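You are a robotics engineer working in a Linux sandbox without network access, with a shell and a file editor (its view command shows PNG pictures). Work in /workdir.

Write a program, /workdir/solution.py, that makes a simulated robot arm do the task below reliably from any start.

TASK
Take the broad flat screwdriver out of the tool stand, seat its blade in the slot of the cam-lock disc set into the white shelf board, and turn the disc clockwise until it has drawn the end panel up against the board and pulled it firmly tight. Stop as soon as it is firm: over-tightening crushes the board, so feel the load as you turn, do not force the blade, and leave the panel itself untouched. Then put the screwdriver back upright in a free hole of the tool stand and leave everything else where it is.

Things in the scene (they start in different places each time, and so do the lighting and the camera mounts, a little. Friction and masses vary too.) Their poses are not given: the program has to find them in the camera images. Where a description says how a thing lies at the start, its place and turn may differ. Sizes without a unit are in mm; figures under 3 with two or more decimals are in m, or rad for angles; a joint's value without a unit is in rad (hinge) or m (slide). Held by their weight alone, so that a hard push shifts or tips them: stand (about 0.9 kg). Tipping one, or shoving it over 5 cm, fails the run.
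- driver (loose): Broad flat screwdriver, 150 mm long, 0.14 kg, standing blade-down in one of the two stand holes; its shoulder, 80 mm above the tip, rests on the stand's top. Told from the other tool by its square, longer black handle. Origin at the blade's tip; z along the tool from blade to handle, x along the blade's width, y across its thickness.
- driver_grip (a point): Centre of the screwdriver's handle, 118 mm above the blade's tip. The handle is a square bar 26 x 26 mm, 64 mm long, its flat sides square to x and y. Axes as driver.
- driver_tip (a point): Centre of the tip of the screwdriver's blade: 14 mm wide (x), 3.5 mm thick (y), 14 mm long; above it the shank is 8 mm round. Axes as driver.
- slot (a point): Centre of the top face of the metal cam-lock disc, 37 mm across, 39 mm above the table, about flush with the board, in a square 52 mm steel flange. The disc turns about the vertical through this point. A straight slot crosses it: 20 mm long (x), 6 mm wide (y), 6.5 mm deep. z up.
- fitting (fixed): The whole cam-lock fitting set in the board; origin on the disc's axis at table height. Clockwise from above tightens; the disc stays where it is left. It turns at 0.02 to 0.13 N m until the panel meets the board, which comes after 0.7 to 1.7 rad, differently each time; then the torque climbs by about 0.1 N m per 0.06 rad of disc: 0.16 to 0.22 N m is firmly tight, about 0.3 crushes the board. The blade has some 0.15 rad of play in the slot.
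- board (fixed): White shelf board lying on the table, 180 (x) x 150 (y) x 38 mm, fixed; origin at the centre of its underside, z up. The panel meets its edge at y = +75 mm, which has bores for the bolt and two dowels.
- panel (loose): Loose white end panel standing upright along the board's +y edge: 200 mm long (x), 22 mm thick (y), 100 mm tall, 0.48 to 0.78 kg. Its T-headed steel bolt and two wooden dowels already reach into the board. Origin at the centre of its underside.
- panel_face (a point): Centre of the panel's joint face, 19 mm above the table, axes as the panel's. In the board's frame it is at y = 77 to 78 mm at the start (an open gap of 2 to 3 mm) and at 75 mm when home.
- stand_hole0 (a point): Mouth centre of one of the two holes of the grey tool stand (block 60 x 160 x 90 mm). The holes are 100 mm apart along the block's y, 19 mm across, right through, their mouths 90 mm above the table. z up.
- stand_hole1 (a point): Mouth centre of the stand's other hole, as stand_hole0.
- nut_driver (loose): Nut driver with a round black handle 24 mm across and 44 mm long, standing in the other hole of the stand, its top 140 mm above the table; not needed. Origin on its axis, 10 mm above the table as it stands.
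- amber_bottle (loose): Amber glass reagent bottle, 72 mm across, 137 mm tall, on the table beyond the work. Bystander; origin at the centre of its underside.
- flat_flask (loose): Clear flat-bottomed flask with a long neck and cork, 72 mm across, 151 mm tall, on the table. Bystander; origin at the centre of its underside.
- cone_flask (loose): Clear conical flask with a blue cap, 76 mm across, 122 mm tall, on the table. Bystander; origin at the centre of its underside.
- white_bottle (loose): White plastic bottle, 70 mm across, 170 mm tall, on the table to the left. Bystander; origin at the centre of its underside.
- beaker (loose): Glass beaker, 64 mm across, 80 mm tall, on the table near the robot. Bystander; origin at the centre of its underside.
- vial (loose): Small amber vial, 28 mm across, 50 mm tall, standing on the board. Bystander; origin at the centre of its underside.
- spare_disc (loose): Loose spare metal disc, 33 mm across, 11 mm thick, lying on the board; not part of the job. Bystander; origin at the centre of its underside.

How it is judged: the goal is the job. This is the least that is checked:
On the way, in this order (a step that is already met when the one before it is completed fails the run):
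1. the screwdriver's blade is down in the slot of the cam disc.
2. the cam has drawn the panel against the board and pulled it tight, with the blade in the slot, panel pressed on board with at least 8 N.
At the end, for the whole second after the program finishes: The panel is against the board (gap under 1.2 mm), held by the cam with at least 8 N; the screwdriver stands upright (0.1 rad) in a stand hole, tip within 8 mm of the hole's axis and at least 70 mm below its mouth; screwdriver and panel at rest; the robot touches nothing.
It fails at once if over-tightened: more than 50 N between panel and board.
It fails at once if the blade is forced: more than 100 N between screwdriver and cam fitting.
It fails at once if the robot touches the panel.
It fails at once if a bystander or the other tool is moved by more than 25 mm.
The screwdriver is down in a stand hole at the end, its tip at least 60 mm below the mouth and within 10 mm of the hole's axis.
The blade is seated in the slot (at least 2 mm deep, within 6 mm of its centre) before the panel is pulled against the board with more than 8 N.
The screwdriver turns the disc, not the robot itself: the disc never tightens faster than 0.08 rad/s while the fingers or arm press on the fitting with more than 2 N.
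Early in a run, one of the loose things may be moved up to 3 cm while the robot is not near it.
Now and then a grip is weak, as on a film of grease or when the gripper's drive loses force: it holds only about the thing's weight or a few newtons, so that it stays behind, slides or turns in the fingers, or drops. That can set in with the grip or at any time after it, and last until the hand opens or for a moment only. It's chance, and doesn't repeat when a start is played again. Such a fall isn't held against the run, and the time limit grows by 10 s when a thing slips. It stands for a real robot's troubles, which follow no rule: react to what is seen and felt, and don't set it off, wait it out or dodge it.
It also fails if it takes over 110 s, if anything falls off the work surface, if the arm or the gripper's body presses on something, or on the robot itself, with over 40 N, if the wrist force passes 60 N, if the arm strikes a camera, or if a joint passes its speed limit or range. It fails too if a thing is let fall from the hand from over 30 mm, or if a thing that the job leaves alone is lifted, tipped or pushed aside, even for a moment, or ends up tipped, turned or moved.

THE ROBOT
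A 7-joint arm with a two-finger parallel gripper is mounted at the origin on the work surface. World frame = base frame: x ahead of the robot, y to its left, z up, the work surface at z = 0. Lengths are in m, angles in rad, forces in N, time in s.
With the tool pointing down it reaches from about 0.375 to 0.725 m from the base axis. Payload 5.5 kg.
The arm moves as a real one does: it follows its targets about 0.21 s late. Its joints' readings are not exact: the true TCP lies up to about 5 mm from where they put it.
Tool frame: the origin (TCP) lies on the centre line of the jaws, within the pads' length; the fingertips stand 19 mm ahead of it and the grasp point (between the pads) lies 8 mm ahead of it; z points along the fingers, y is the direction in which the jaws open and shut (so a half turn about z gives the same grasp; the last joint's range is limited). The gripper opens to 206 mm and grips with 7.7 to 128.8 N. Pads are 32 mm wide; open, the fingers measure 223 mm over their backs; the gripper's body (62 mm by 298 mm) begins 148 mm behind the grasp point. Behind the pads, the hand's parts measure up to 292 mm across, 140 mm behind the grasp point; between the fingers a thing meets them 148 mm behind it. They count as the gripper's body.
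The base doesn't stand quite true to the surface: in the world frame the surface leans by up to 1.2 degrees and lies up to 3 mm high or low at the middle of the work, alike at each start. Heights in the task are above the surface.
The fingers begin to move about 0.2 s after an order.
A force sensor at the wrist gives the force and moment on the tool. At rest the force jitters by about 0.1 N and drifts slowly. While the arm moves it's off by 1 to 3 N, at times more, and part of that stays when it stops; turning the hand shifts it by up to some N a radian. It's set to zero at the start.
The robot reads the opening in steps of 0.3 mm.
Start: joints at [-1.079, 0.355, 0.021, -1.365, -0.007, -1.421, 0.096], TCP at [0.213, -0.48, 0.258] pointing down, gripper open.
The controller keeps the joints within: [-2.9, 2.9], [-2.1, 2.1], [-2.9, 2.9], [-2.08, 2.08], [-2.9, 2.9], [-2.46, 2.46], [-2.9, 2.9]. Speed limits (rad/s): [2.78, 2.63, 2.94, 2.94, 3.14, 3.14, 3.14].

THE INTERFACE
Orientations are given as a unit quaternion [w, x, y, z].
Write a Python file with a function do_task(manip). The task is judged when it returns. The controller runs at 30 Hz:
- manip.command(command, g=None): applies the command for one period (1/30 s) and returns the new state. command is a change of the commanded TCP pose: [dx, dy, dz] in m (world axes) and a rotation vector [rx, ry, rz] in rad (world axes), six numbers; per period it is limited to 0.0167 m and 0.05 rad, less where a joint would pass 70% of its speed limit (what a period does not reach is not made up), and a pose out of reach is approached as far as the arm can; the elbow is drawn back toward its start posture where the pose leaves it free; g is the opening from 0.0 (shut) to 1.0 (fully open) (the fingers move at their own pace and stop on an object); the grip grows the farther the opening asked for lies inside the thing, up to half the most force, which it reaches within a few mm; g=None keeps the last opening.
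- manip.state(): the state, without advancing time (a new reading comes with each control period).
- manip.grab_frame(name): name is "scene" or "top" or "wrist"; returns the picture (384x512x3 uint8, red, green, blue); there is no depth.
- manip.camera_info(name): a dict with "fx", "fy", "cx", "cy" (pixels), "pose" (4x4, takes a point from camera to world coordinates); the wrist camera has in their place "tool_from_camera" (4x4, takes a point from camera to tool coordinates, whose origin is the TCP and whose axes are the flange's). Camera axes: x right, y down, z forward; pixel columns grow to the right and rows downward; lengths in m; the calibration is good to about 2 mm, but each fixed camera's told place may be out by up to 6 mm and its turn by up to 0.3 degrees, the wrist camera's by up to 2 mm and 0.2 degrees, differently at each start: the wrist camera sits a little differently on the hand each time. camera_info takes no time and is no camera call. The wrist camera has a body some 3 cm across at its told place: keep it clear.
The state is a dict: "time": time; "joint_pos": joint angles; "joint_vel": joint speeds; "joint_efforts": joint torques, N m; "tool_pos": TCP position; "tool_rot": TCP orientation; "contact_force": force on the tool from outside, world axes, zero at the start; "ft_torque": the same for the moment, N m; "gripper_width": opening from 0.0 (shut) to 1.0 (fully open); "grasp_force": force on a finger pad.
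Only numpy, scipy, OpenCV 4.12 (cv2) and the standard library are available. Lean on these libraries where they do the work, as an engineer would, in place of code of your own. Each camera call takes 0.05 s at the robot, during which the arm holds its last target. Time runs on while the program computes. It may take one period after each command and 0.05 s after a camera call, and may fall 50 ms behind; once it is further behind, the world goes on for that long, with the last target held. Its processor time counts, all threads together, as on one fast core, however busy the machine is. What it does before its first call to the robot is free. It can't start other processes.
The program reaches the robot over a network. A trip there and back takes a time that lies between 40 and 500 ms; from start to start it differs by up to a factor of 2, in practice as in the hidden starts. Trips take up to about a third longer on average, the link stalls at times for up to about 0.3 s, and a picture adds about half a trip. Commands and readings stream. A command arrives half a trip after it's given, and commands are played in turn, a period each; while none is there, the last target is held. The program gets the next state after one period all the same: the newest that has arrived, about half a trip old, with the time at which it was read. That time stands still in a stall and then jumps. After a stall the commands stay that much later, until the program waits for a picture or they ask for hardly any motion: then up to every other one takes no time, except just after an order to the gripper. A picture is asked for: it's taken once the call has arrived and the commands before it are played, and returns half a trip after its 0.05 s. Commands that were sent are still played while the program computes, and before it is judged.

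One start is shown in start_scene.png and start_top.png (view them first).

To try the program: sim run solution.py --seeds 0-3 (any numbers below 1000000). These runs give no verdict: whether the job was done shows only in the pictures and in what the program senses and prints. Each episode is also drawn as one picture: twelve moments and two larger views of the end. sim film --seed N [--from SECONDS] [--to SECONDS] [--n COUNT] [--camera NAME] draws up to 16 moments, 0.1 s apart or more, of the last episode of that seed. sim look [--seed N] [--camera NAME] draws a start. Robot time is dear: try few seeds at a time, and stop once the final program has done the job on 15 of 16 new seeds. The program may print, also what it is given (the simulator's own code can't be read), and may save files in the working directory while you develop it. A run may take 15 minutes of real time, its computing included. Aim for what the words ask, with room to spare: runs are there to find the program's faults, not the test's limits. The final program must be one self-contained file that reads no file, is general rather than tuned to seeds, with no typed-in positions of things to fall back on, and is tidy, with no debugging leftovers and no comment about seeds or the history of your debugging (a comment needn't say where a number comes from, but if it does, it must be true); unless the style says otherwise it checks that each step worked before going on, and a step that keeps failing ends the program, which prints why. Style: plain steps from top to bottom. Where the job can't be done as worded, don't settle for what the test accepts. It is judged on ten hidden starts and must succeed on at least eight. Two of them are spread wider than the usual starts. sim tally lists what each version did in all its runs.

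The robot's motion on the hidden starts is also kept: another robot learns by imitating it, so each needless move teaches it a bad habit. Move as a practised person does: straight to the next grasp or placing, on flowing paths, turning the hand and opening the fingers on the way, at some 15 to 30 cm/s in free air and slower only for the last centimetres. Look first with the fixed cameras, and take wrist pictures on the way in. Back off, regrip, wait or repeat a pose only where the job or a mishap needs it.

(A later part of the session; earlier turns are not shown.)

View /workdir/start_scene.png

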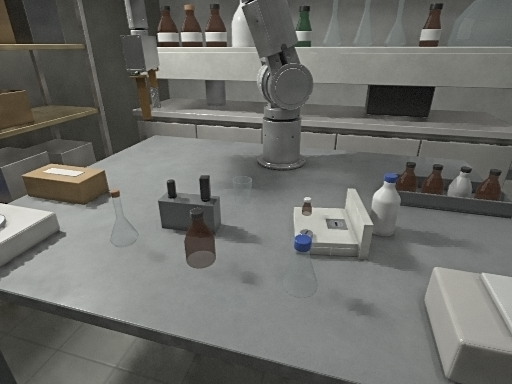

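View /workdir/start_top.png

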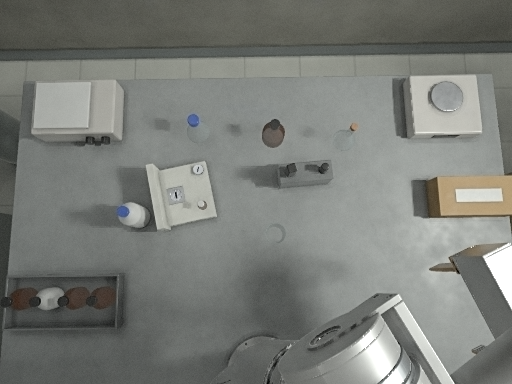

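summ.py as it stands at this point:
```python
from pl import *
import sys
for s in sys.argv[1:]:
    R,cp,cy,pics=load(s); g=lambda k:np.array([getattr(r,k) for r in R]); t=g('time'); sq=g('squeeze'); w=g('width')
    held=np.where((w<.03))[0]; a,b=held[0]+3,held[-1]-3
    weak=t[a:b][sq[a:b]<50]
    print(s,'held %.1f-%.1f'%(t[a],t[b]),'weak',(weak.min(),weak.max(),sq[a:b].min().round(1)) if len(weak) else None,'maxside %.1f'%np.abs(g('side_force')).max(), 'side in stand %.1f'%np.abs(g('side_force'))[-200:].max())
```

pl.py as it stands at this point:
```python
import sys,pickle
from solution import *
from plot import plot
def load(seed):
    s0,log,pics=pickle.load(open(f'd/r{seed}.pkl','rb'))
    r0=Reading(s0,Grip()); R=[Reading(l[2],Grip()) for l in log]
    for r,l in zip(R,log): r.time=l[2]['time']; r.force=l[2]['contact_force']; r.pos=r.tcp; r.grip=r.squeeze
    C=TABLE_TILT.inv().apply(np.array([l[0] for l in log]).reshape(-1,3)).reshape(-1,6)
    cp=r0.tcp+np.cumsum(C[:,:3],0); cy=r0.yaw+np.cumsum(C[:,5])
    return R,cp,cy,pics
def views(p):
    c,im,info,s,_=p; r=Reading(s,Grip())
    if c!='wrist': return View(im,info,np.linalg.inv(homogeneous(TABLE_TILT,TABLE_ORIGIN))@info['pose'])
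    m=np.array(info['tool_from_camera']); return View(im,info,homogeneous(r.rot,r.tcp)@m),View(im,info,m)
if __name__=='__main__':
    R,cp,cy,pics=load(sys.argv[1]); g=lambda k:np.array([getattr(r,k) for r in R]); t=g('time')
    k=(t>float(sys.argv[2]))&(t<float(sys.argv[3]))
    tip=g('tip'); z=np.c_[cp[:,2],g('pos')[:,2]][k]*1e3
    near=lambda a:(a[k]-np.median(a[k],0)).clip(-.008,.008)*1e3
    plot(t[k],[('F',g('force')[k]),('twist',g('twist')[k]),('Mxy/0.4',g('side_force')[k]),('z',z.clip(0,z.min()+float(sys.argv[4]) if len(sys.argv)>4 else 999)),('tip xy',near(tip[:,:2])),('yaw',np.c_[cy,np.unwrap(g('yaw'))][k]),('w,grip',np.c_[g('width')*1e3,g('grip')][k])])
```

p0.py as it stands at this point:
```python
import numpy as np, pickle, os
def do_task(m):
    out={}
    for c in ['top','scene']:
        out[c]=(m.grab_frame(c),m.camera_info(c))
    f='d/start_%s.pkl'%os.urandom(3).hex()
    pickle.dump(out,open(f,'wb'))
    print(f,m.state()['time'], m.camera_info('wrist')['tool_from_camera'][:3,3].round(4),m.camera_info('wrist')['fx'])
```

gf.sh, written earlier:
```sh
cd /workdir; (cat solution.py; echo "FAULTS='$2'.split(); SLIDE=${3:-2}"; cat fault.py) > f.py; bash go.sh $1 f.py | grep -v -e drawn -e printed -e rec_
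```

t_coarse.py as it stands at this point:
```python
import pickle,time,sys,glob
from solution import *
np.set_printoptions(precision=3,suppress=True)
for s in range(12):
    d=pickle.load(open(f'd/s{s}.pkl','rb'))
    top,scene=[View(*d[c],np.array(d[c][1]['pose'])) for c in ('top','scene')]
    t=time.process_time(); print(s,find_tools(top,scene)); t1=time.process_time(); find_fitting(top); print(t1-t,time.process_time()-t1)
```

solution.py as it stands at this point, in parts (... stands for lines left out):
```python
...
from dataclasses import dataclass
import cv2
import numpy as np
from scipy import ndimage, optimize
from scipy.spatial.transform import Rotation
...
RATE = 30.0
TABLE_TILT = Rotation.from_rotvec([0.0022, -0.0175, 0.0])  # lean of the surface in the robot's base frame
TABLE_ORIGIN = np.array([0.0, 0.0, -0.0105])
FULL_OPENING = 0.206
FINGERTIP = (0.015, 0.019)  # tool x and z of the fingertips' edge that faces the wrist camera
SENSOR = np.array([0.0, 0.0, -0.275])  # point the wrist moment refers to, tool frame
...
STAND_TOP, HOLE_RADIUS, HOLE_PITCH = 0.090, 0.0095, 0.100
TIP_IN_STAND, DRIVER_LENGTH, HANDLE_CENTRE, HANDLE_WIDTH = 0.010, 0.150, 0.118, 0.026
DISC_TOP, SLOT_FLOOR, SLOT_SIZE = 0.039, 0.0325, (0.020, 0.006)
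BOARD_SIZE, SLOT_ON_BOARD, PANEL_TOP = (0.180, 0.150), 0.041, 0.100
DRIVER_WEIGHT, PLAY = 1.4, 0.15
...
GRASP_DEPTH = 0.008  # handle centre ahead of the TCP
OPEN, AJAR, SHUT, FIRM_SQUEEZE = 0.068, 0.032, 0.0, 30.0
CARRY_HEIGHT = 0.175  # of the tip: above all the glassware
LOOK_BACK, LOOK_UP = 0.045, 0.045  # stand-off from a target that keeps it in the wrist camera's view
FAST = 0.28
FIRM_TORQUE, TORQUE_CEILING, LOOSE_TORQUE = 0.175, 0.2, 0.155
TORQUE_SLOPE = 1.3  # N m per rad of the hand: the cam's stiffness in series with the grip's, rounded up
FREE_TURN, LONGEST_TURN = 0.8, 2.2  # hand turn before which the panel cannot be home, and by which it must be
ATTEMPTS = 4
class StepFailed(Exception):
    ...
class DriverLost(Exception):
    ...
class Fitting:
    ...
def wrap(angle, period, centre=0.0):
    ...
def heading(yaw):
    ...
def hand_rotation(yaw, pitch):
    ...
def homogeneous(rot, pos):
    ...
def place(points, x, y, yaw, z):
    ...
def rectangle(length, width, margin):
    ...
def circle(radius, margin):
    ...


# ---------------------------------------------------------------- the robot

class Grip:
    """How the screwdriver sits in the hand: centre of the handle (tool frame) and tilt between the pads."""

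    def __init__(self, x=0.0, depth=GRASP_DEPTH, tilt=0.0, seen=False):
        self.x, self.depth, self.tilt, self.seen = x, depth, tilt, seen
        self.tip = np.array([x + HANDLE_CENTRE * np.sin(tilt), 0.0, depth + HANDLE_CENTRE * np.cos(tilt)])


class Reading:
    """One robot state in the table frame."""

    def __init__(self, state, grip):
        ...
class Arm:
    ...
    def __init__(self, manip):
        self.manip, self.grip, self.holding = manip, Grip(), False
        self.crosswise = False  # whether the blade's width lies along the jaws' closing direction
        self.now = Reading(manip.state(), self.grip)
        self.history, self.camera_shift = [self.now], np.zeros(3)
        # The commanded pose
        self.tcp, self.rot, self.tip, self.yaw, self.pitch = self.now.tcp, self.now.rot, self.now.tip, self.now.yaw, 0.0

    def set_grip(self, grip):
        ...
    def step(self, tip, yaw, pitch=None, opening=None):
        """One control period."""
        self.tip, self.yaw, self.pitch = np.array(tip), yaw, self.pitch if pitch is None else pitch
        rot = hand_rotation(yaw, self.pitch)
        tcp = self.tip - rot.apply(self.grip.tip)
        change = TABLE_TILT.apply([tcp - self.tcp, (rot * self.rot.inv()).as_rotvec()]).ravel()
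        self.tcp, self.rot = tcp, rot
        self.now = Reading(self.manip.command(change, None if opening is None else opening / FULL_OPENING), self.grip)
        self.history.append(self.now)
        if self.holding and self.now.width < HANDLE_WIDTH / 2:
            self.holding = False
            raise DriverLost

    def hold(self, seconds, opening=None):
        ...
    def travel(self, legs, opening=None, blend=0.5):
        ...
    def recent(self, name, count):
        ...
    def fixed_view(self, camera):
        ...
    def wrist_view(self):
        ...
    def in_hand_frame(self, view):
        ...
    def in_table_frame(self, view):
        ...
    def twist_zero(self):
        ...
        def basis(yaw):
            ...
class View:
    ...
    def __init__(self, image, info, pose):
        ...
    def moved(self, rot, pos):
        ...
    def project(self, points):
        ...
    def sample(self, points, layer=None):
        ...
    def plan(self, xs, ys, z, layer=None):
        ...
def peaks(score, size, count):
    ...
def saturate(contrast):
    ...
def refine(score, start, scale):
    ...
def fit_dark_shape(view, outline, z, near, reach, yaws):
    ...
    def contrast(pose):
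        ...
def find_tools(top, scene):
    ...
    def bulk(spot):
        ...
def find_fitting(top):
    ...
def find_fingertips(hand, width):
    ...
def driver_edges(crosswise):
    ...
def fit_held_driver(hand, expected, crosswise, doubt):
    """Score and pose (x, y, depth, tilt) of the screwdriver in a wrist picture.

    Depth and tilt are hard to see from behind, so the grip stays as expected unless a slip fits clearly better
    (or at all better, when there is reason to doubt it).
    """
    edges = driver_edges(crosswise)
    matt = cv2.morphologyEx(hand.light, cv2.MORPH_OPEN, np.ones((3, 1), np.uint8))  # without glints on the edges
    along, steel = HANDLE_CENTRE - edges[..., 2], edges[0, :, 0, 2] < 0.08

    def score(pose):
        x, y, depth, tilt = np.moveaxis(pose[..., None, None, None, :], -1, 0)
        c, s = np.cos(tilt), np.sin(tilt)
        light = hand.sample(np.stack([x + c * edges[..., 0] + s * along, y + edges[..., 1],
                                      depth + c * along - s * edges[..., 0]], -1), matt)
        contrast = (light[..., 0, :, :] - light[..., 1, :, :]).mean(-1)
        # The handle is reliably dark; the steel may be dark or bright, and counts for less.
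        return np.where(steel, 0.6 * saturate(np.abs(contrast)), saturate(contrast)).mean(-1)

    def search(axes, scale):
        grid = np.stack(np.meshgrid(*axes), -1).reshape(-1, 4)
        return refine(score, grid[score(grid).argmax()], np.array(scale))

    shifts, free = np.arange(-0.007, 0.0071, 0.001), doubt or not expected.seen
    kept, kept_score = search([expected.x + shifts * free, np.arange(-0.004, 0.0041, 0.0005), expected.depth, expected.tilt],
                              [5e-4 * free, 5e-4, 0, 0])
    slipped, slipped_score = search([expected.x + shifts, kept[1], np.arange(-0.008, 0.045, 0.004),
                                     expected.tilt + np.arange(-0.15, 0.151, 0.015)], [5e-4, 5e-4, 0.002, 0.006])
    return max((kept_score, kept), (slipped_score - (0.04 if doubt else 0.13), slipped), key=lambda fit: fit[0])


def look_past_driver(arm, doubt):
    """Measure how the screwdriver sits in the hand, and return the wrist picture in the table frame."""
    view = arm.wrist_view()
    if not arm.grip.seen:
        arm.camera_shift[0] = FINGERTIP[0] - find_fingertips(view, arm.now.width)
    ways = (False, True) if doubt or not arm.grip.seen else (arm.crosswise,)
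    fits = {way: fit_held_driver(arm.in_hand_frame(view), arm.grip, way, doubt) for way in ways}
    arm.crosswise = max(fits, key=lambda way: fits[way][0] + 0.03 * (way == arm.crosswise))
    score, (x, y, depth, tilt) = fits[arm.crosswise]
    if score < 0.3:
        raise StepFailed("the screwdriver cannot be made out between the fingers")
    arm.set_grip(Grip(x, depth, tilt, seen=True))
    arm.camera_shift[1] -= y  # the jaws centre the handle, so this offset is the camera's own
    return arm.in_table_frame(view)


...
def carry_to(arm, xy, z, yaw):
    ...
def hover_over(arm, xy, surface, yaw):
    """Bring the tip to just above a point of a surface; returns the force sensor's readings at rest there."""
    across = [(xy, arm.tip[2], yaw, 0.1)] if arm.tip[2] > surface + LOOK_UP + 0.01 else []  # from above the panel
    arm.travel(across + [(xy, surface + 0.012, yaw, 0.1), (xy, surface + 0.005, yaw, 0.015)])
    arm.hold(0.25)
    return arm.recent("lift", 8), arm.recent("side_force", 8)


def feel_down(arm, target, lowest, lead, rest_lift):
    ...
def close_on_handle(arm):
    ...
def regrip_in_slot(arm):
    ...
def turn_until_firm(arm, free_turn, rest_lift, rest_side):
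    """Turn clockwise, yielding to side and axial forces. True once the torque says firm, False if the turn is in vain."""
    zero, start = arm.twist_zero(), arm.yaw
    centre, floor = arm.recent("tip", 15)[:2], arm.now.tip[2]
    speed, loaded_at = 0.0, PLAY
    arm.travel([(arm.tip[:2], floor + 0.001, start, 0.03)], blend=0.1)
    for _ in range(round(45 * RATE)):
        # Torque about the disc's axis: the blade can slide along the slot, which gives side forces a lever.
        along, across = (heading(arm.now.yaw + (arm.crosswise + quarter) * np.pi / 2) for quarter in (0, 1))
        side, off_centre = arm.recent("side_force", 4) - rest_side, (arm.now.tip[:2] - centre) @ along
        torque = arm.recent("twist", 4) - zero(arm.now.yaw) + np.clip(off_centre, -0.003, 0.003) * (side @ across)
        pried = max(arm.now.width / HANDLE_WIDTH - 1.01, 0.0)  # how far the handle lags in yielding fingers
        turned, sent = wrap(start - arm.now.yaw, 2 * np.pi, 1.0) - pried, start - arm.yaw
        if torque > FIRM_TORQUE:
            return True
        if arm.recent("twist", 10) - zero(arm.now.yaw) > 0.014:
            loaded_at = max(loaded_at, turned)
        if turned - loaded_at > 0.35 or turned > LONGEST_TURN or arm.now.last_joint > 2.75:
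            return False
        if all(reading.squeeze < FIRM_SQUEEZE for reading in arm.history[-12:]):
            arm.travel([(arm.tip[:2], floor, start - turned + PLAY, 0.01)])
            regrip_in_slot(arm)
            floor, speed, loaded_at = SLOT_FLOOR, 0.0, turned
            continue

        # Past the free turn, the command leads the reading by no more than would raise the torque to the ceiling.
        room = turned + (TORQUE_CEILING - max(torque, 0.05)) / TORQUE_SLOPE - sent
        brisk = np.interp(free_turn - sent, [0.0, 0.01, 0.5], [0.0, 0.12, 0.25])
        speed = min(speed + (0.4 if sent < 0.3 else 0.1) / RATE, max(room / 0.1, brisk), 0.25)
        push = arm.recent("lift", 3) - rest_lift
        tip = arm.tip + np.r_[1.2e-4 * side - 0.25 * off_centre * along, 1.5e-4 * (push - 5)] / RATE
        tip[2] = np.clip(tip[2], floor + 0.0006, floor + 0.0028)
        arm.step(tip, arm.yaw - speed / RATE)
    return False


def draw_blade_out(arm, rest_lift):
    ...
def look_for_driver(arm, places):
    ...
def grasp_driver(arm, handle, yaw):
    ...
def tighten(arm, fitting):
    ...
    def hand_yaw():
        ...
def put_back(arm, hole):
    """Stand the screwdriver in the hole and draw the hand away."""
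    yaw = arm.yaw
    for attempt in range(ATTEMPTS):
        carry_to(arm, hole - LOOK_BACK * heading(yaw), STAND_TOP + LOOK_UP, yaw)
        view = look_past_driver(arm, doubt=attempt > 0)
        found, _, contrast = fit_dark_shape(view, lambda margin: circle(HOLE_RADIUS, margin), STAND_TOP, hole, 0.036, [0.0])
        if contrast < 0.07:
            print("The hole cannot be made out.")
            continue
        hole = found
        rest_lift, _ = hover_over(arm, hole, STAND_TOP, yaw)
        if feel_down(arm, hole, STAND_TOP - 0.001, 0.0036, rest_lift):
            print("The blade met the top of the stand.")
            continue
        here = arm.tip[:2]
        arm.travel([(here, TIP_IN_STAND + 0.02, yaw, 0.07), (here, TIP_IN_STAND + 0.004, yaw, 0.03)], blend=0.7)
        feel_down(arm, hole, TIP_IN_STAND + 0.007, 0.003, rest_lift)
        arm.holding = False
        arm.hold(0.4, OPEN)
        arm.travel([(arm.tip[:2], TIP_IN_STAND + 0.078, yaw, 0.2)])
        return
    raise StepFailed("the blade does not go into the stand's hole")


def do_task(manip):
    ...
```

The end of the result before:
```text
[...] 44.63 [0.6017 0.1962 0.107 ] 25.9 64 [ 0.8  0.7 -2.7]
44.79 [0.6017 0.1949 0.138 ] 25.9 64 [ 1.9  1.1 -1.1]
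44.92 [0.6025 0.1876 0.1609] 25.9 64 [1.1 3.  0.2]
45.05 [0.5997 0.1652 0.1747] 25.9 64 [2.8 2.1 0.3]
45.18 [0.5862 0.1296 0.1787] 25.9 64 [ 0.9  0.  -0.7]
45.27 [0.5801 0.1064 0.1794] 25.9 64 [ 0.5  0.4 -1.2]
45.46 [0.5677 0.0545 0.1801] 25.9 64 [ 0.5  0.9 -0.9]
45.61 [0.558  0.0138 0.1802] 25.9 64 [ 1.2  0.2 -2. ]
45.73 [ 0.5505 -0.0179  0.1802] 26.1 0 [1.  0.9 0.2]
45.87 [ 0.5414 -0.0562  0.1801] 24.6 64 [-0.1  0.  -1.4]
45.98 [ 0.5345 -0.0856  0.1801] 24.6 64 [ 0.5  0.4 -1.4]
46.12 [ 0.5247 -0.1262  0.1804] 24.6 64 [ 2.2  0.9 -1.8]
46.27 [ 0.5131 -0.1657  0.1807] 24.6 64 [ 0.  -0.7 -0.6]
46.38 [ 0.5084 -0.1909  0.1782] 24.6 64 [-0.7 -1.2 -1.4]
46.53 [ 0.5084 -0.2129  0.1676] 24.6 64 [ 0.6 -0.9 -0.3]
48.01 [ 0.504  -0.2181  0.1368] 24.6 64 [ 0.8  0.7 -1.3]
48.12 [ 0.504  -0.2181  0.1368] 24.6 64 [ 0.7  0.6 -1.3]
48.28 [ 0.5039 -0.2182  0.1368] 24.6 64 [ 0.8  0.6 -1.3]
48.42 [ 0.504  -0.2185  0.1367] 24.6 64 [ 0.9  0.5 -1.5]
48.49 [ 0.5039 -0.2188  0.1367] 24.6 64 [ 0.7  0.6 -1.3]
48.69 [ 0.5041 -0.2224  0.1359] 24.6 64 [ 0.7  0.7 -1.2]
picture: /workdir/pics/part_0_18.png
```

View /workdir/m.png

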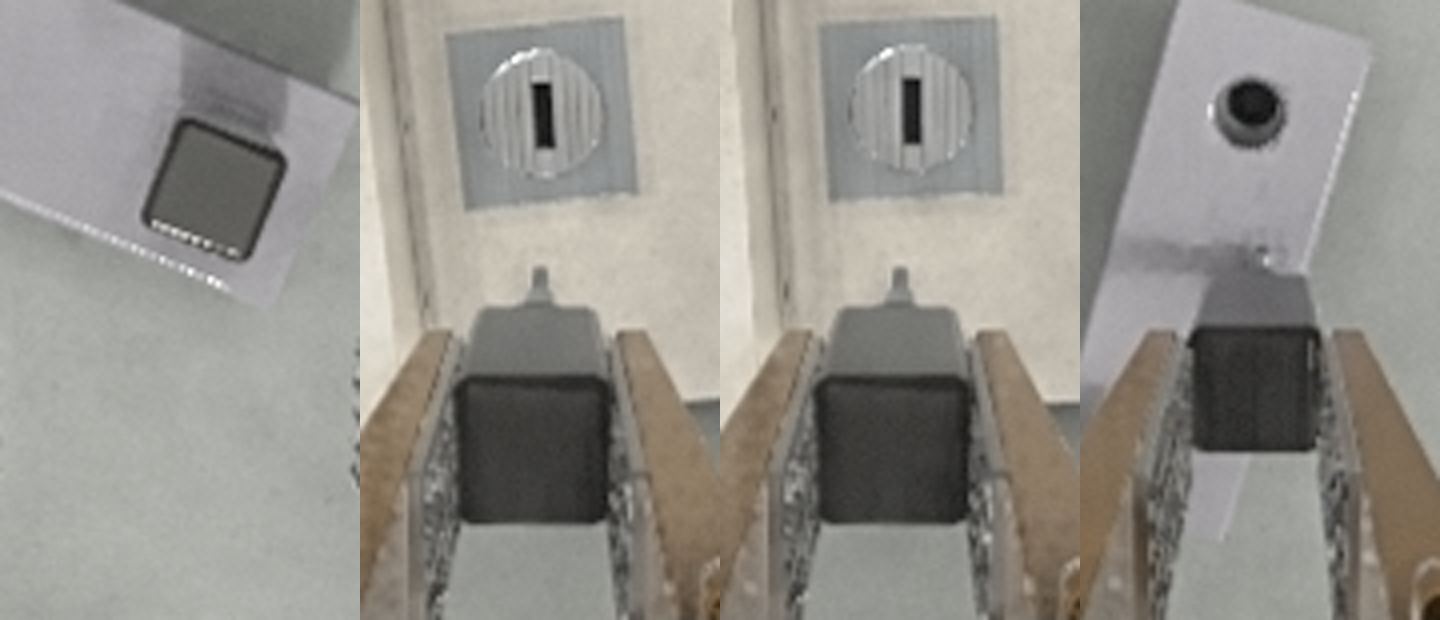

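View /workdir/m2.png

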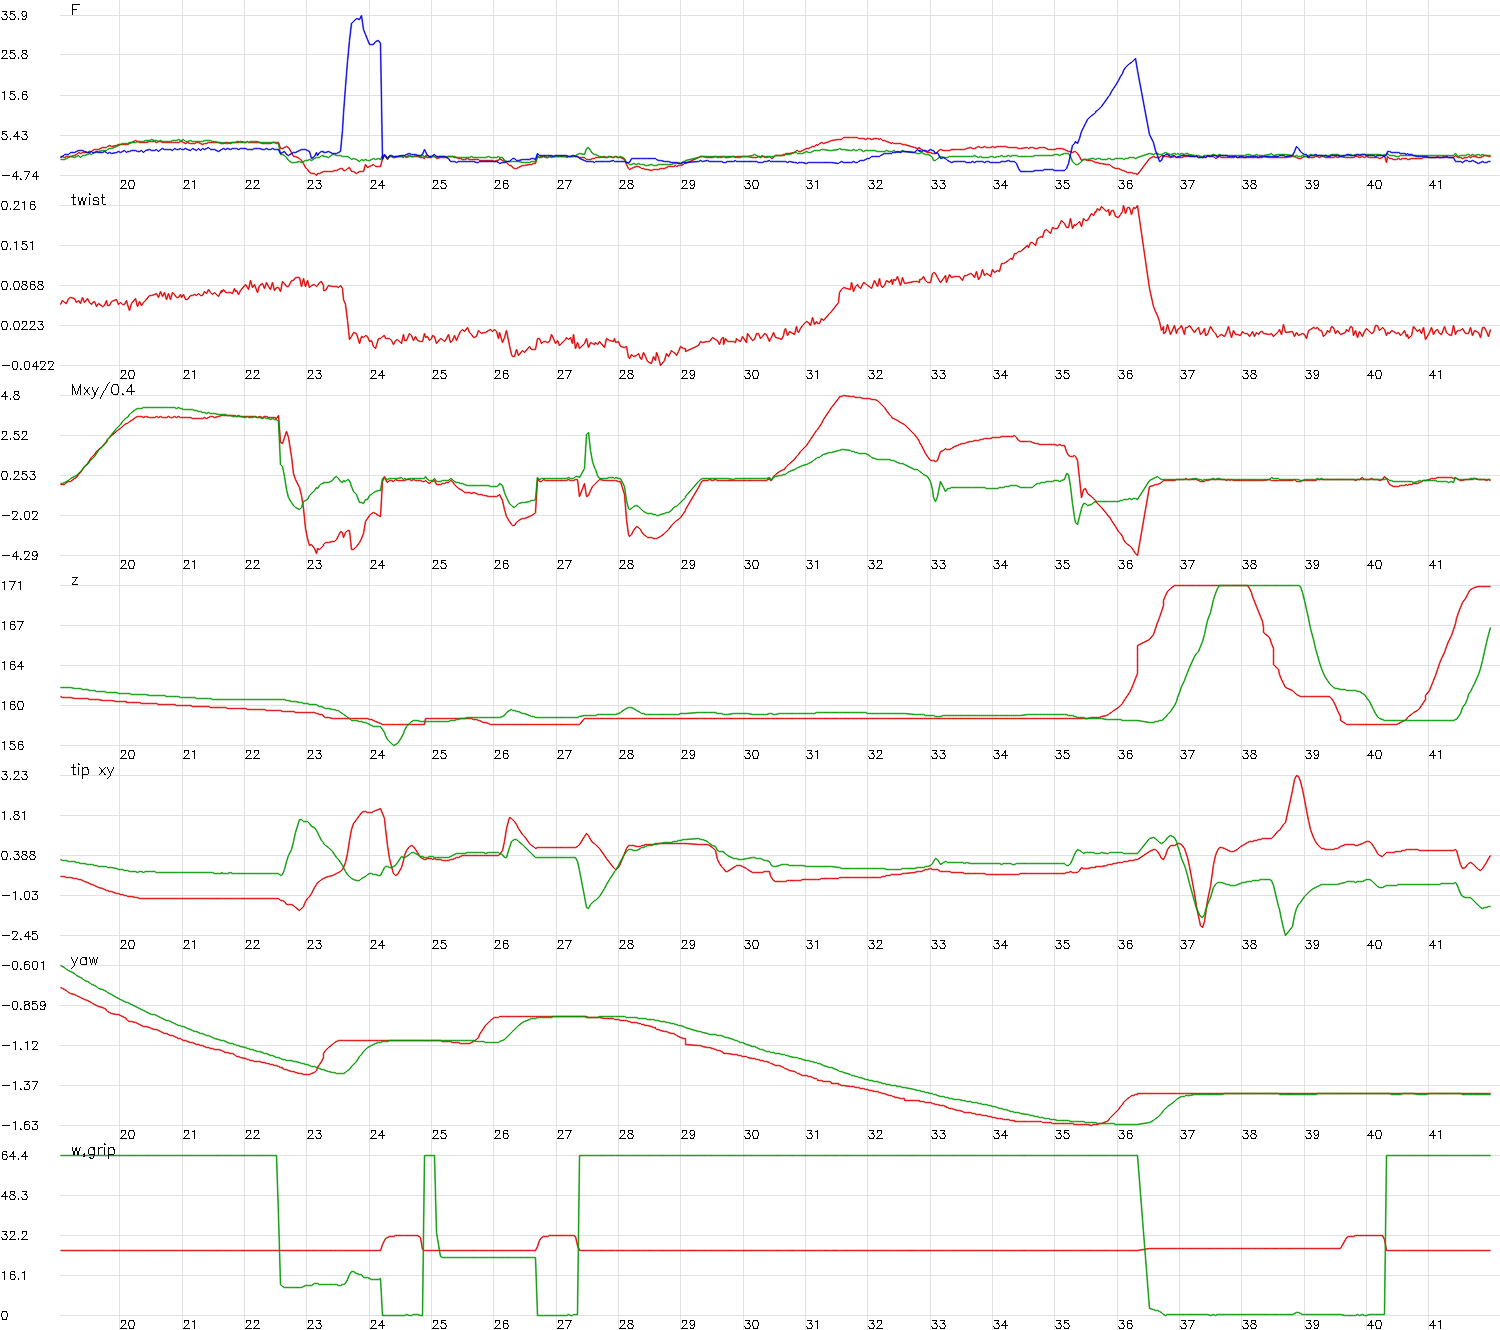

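```bash
cd /workdir; python3 - <<'E'
s=open('/workdir/solution.py').read()
def rep(a,b):
    global s
    assert s.count(a)==1,a
    s=s.replace(a,b)
rep('''    shifts, free = np.arange(-0.007, 0.0071, 0.001), doubt or not expected.seen
    kept, kept_score = search([expected.x + shifts * free, np.arange(-0.004, 0.0041, 0.0005), expected.depth, expected.tilt],
                              [5e-4 * free, 5e-4, 0, 0])
    slipped, slipped_score = search([expected.x + shifts, kept[1], np.arange(-0.008, 0.045, 0.004),
                                     expected.tilt + np.arange(-0.15, 0.151, 0.015)], [5e-4, 5e-4, 0.002, 0.006])
''','''    xs, ys = expected.x + np.arange(-0.008, 0.0081, 0.001), np.arange(-0.004, 0.0041, 0.0005)
    if expected.seen and not doubt:
        kept, kept_score = search([expected.x, ys, expected.depth, expected.tilt], [0, 5e-4, 0, 0])
    else:
        kept, kept_score = search([xs, ys, expected.depth, expected.tilt], [5e-4, 5e-4, 0, 0])
    depths, tilts = np.arange(-0.008, 0.053, 0.004), expected.tilt + np.arange(-0.15, 0.151, 0.015)
    slipped, slipped_score = search([xs, 0.0 if expected.seen else kept[1], depths, tilts], [5e-4, 5e-4, 0.002, 0.006])
''')
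rep('''    view = arm.wrist_view()
    if not arm.grip.seen:''','''    view = arm.wrist_view()
    doubt, arm.faltered = doubt or arm.faltered, False
    if not arm.grip.seen:''')
rep('''    arm.set_grip(Grip(x, depth, tilt, seen=True))
''','''    arm.set_grip(Grip(x, depth, tilt, seen=True, unsure=doubt or depth != arm.grip.depth))
''')
rep('''seen=False):
        self.x, self.depth, self.tilt, self.seen = x, depth, tilt, seen
''','''seen=False, unsure=False):
        self.x, self.depth, self.tilt = x, depth, tilt
        self.seen, self.unsure = seen, unsure  # measured in a picture; depth known to a few mm only
''')
rep('''        self.crosswise = False''','''        self.faltered = False  # whether the squeeze has dipped since the grip was last looked at
        self.crosswise = False''')
rep('''        if self.holding and self.now.width <''','''        self.faltered |= self.holding and self.now.squeeze < FIRM_SQUEEZE
        if self.holding and self.now.width <''')
rep('''    arm.travel(across + [(xy, surface + 0.012, yaw, 0.1), (xy, surface + 0.005, yaw, 0.015)])
''','''    height = surface + (0.011 if arm.grip.unsure else 0.005)
    arm.travel(across + [(xy, height + 0.007, yaw, 0.1), (xy, height, yaw, 0.015)])
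''')
rep("arm.tip[2] > surface + LOOK_UP + 0.01 else","arm.tip[2] > surface + LOOK_UP + 0.02 else")
rep("arm.travel([(arm.tip[:2], floor, start - turned + PLAY, 0.01)])","arm.travel([(arm.tip[:2], floor + 0.002, start - turned + PLAY, 0.01)])")
rep('''        here = arm.tip[:2]
        arm.travel([(here, TIP_IN_STAND + 0.02, yaw, 0.07), (here, TIP_IN_STAND + 0.004, yaw, 0.03)], blend=0.7)
''','''        here, height = arm.tip[:2], TIP_IN_STAND + (0.009 if arm.grip.unsure else 0.004)
        arm.travel([(here, height + 0.016, yaw, 0.07), (here, height, yaw, 0.03)], blend=0.7)
''')
open('/workdir/solution.py','w').write(s)
E
bash gf.sh 18 "slide2" 2; bash gf.sh 19 "slide" 2;  bash gf.sh 20 "slide" 1; python3 summ.py 18 19 20
```

```text
seed 18: ran (48.74 s, 0.47 s of it while the program computed)
  peaks (forces smoothed over 0.04 s; joint_speed as a share of its limit): {'wrist_N': 25.73, 'joint_speed': 0.23}
      . fit_dark_shape z0.039 [0.5981 0.1942] yaw -0.38 c 0.80 off 0.8
      . fit_dark_shape z0.160 [ 0.4995 -0.2657] yaw -0.36 c 0.58 off 11.5
      . fit_held_driver False 1.14 [ 2.8 -0.5  8.   0. ]
      . fit_held_driver True 0.97 [ 3.1 -0.5  8.   0. ]
      . fit_dark_shape z0.037 [0.6003 0.1929] yaw -0.33 c 1.00 off 2.6
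      . feel_down t=18.6 True [0.6006 0.1928 0.032 ]
      . turn_until_firm t=30.6 True yaw -1.86 j7 2.26
    Tightened to 0.20 N m.
      ! fault slide2 34.4417
      . fit_held_driver False 0.91 [ 3.3 -0.2 38.3 -7.1]
      . fit_held_driver True 0.82 [  3.3  -0.2  37.6 -10.7]
      . fit_dark_shape z0.090 [ 0.5023 -0.2662] yaw 0.04 c 0.33 off 2.9
      . feel_down t=42.2 False [ 0.5024 -0.2663  0.0889]
      . feel_down t=45.8 False [ 0.5024 -0.2662  0.0169]
1 run
seed 19: ran (59.92 s, 0.48 s of it while the program computed)
  peaks (forces smoothed over 0.04 s; joint_speed as a share of its limit): {'wrist_N': 39.79, 'joint_speed': 0.27}
      . fit_dark_shape z0.039 [0.578  0.2119] yaw -0.33 c 0.67 off 4.1
      . fit_dark_shape z0.160 [ 0.3606 -0.4486] yaw 0.06 c 0.44 off 12.9
      ! fault slide 8.3667
      . fit_held_driver False 0.91 [ 0.4 -2.1 33.9 -8.5]
      . fit_held_driver True 0.82 [  0.4  -1.9  33.6 -11.6]
      . fit_dark_shape z0.037 [0.5747 0.2092] yaw -0.34 c 1.20 off 4.2
      . feel_down t=22.4 False [0.5746 0.2093 0.0264]
    Poor grip: gripping again in the slot.
    Poor grip: gripping again in the slot.
      . turn_until_firm t=41.0 True yaw -2.03 j7 2.46
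    Tightened to 0.17 N m.
      . fit_held_driver False 0.79 [  3.3   0.1   5.6 -33.2]
      . fit_held_driver True 0.74 [  2.5   0.3   8.6 -23.2]
      . fit_dark_shape z0.090 [ 0.3628 -0.45  ] yaw 0.00 c 0.24 off 2.7
      . feel_down t=53.5 False [ 0.3628 -0.4501  0.089 ]
      . feel_down t=57.0 False [ 0.3627 -0.4501  0.0169]
1 run
seed 20: ran (49.92 s, 0.47 s of it while the program computed)
  peaks (forces smoothed over 0.04 s; joint_speed as a share of its limit): {'wrist_N': 24.56, 'joint_speed': 0.28}
      . fit_dark_shape z0.039 [0.6253 0.237 ] yaw -0.01 c 0.65 off 3.3
      . fit_dark_shape z0.160 [ 0.5473 -0.2275] yaw -0.56 c 0.53 off 4.2
      ! fault slide 8.8417
      . fit_held_driver False 1.00 [  2.4  -0.8  16.  -11.8]
      . fit_held_driver True 0.88 [  2.2  -0.8  16.2 -14.5]
      . fit_dark_shape z0.037 [0.6281 0.2428] yaw 0.02 c 0.86 off 6.4
      . feel_down t=20.7 True [0.6281 0.2428 0.0268]
      . turn_until_firm t=31.8 True yaw -1.29 j7 1.77
    Tightened to 0.19 N m.
      . fit_held_driver False 1.10 [  2.   -0.1  10.3 -11.8]
      . fit_held_driver True 0.96 [  1.9  -0.1  10.3 -11.8]
      . fit_dark_shape z0.090 [ 0.5462 -0.2294] yaw -0.05 c 0.32 off 2.2
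      . feel_down t=43.6 False [ 0.5466 -0.2295  0.0888]
      . feel_down t=47.0 False [ 0.5463 -0.2294  0.0169]
1 run
18 held 7.3-46.3 weak (np.float64(35.0833), np.float64(35.175), np.float64(5.0)) maxside 4.6 side in stand 1.7
19 held 6.6-57.5 weak (np.float64(8.9917), np.float64(26.725), np.float64(0.0)) maxside 9.3 side in stand 0.4
20 held 7.0-47.5 weak (np.float64(9.5833), np.float64(20.675), np.float64(0.0)) maxside 5.6 side in stand 2.8
```

```bash
cd /workdir; python3 pl.py 19 20 32 40; cp m.png m2.png; python3 pl.py 20 8 24 30
```

View /workdir/m2.png

View /workdir/m.png

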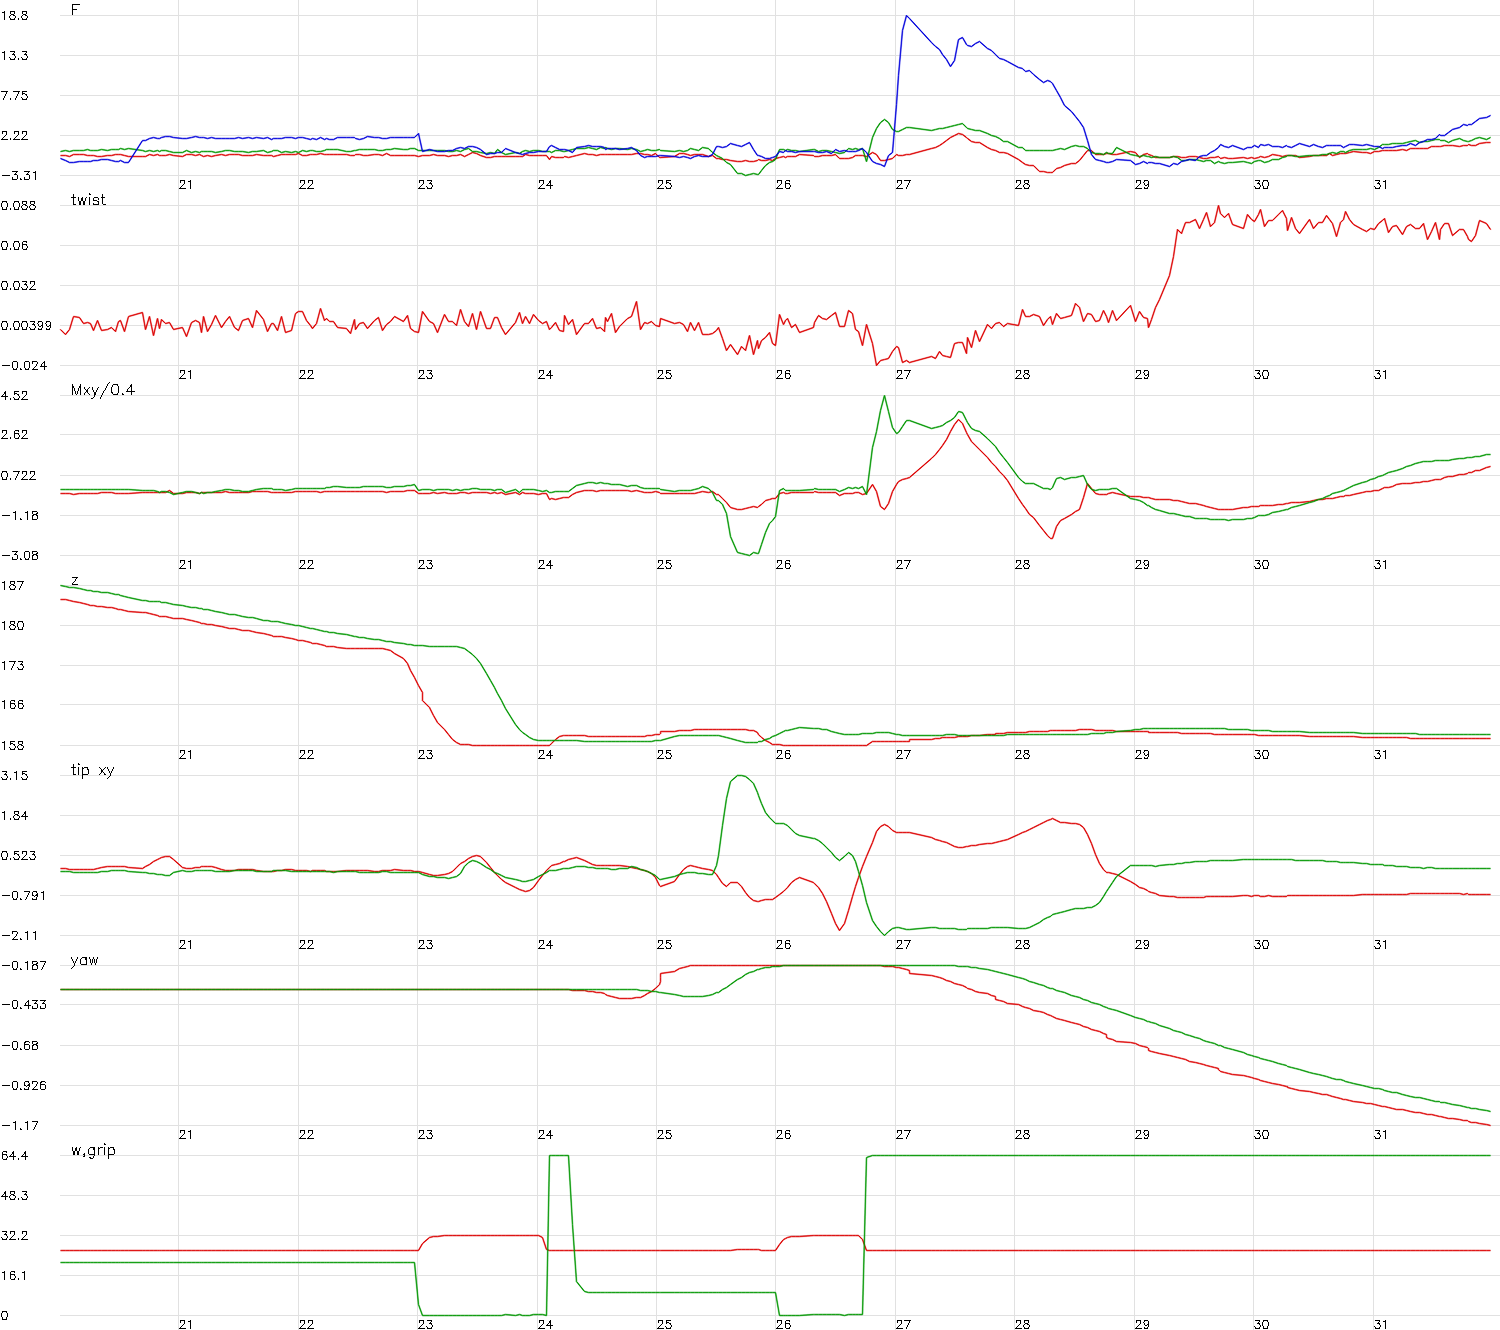

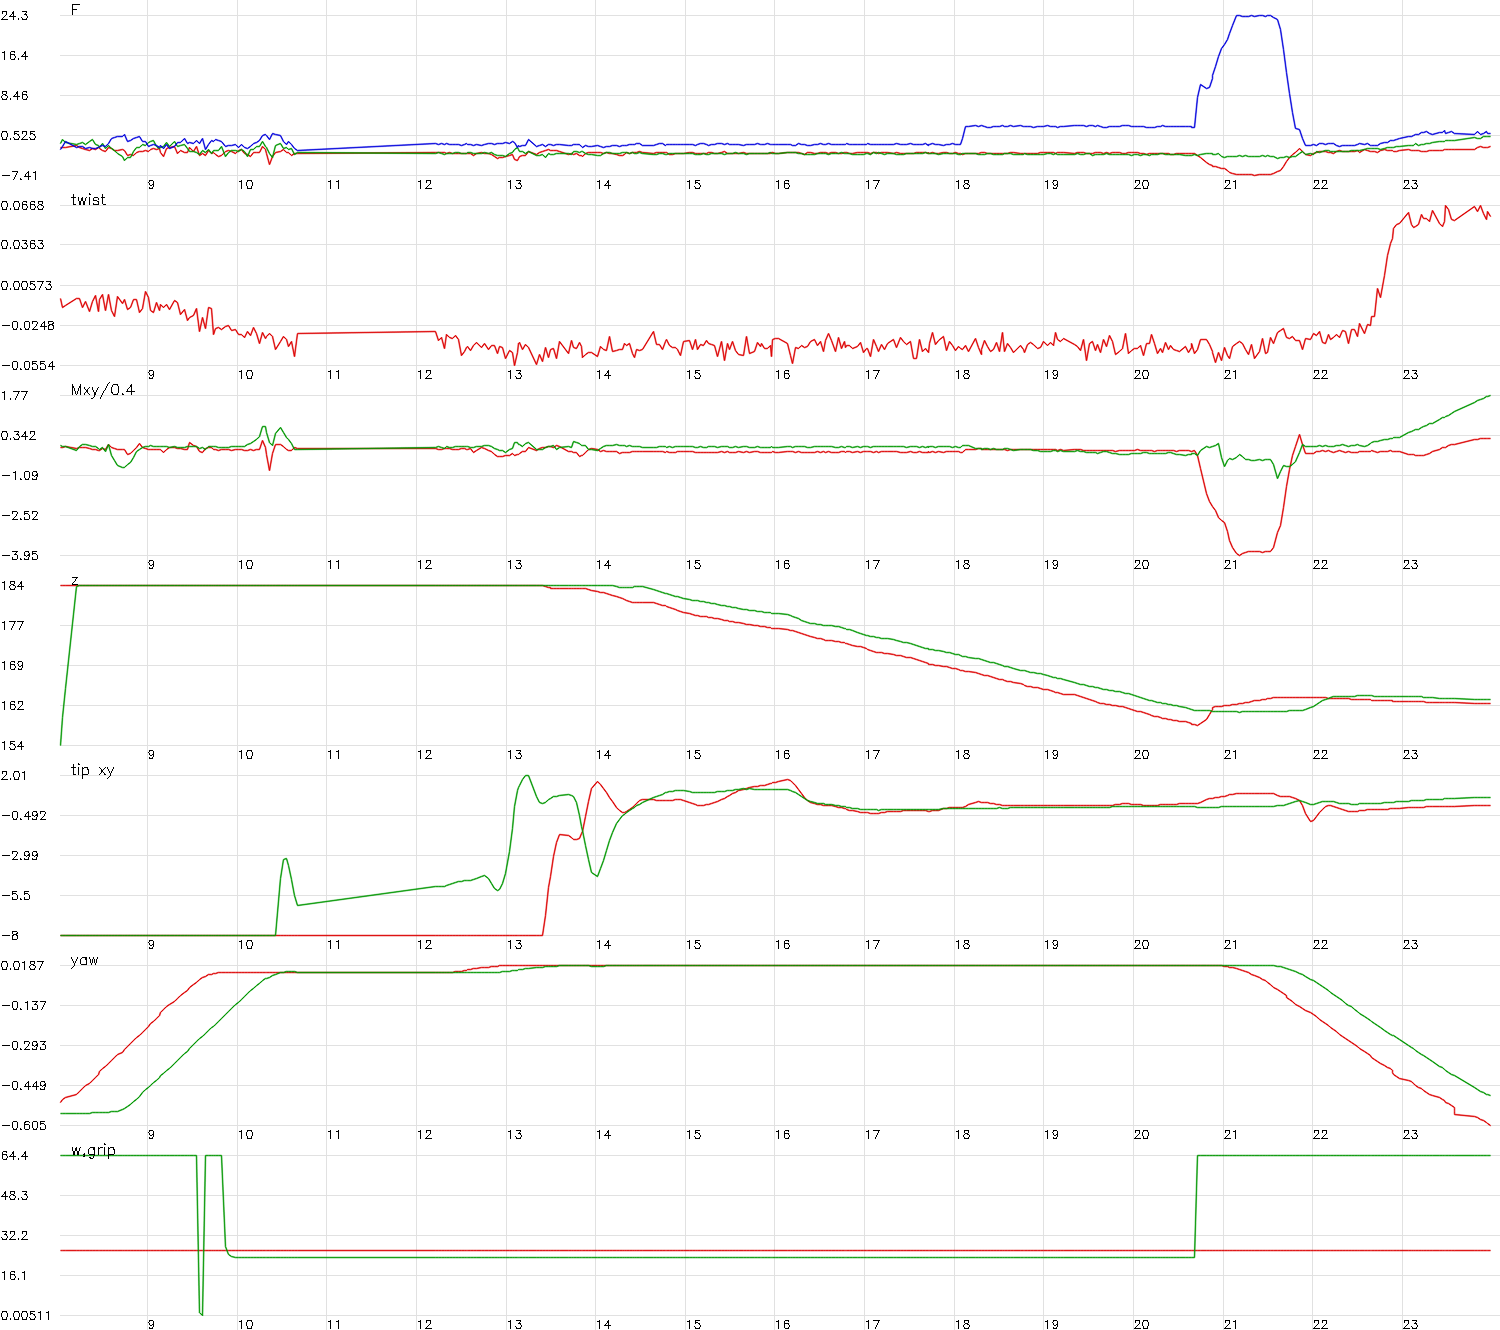

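```bash
cd /workdir; sim run p0.py --seeds 100-129 > o.txt; cat > t12.py <<'E'
import re,os,pickle,glob
from solution import *
t=open('o.txt').read()
for s,f in re.findall(r'seed (\d+):.*?(d/start_\w+\.pkl)',t,re.S):
    if os.path.exists(f): os.rename(f,f'd/s{s}.pkl')
ims=[]
for s in range(100,130):
    d=pickle.load(open(f'd/s{s}.pkl','rb'))
    top,scene=[View(*d[c],np.linalg.inv(homogeneous(TABLE_TILT,TABLE_ORIGIN))@d[c][1]['pose']) for c in ('top','scene')]
    im=top.image.copy()
    try:
        a,b=find_tools(top,scene); f=find_fitting(top)
        P=lambda p,z:tuple(top.project(np.array([*p,z])).round().astype(int))
        cv2.circle(im,P(a,.14),9,(255,0,0)); cv2.circle(im,P(b,.13),8,(0,255,0)); cv2.line(im,P(f.slot-.05*heading(f.yaw),.039),P(f.slot+.05*heading(f.yaw),.039),(255,0,0)); cv2.line(im,P(f.slot,.039),P(f.slot+.06*f.towards_panel,.039),(0,0,255))
        print(s,a.round(2),f.slot.round(2),'r %.2f %.2f'%(np.hypot(*a),np.hypot(*f.slot)),'%.2f'%f.yaw)
    except StepFailed as e: print(s,e)
    im=im[105:295,135:465].copy(); cv2.putText(im,str(s),(0,14),0,.5,(255,255,0)); ims.append(im)
cv2.imwrite('m.png',np.vstack([np.hstack(ims[i:i+5]) for i in range(0,30,5)])[...,::-1])
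E
python3 t12.py
```

View /workdir/m.png

```text
100 [ 0.48 -0.1 ] [0.58 0.06] r 0.49 0.59 -0.33
101 [ 0.4  -0.27] [0.49 0.05] r 0.48 0.49 0.01
102 [ 0.63 -0.3 ] [0.57 0.12] r 0.70 0.58 -0.26
103 [ 0.42 -0.35] [0.47 0.18] r 0.55 0.50 -1.57
104 [ 0.48 -0.26] [0.53 0.16] r 0.54 0.55 -0.32
105 [ 0.6  -0.38] [0.67 0.13] r 0.71 0.68 -0.06
106 [ 0.53 -0.3 ] [0.57 0.1 ] r 0.61 0.58 -0.07
107 [ 0.6  -0.13] [0.53 0.13] r 0.61 0.55 0.07
108 [ 0.49 -0.18] [0.54 0.13] r 0.52 0.56 -0.10
109 [ 0.6  -0.32] [0.56 0.12] r 0.68 0.58 -0.16
110 [ 0.44 -0.06] [0.6  0.12] r 0.44 0.61 -0.11
111 [ 0.5  -0.19] [ 0.48 -0.01] r 0.54 0.48 0.06
112 [ 0.52 -0.16] [0.59 0.23] r 0.54 0.63 -0.36
113 [ 0.5  -0.19] [0.45 0.1 ] r 0.53 0.46 0.02
114 [ 0.62 -0.29] [0.58 0.01] r 0.68 0.58 0.12
115 [ 0.53 -0.25] [0.45 0.1 ] r 0.58 0.46 0.20
116 [ 0.59 -0.35] [0.46 0.09] r 0.68 0.47 0.33
117 [ 0.62 -0.3 ] [0.55 0.09] r 0.69 0.56 -0.15
118 [ 0.52 -0.26] [0.7 0.1] r 0.58 0.71 1.12
119 [ 0.65 -0.23] [0.59 0.21] r 0.69 0.63 -0.27
120 [ 0.51 -0.28] [0.6  0.16] r 0.58 0.63 -0.01
121 [ 0.41 -0.32] [0.49 0.13] r 0.52 0.51 -0.05
122 [ 0.55 -0.26] [0.66 0.09] r 0.61 0.66 -0.09
123 [ 0.55 -0.23] [0.6  0.08] r 0.60 0.60 -0.20
124 [ 0.65 -0.13] [0.48 0.3 ] r 0.66 0.57 0.13
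125 [ 0.42 -0.15] [0.65 0.23] r 0.44 0.69 -0.27
126 [ 0.58 -0.16] [0.44 0.3 ] r 0.60 0.53 0.28
127 [ 0.44 -0.09] [0.43 0.08] r 0.45 0.44 0.23
128 [ 0.64 -0.23] [0.62 0.15] r 0.68 0.64 -0.18
129 [ 0.46 -0.23] [0.44 0.01] r 0.51 0.44 0.25
```

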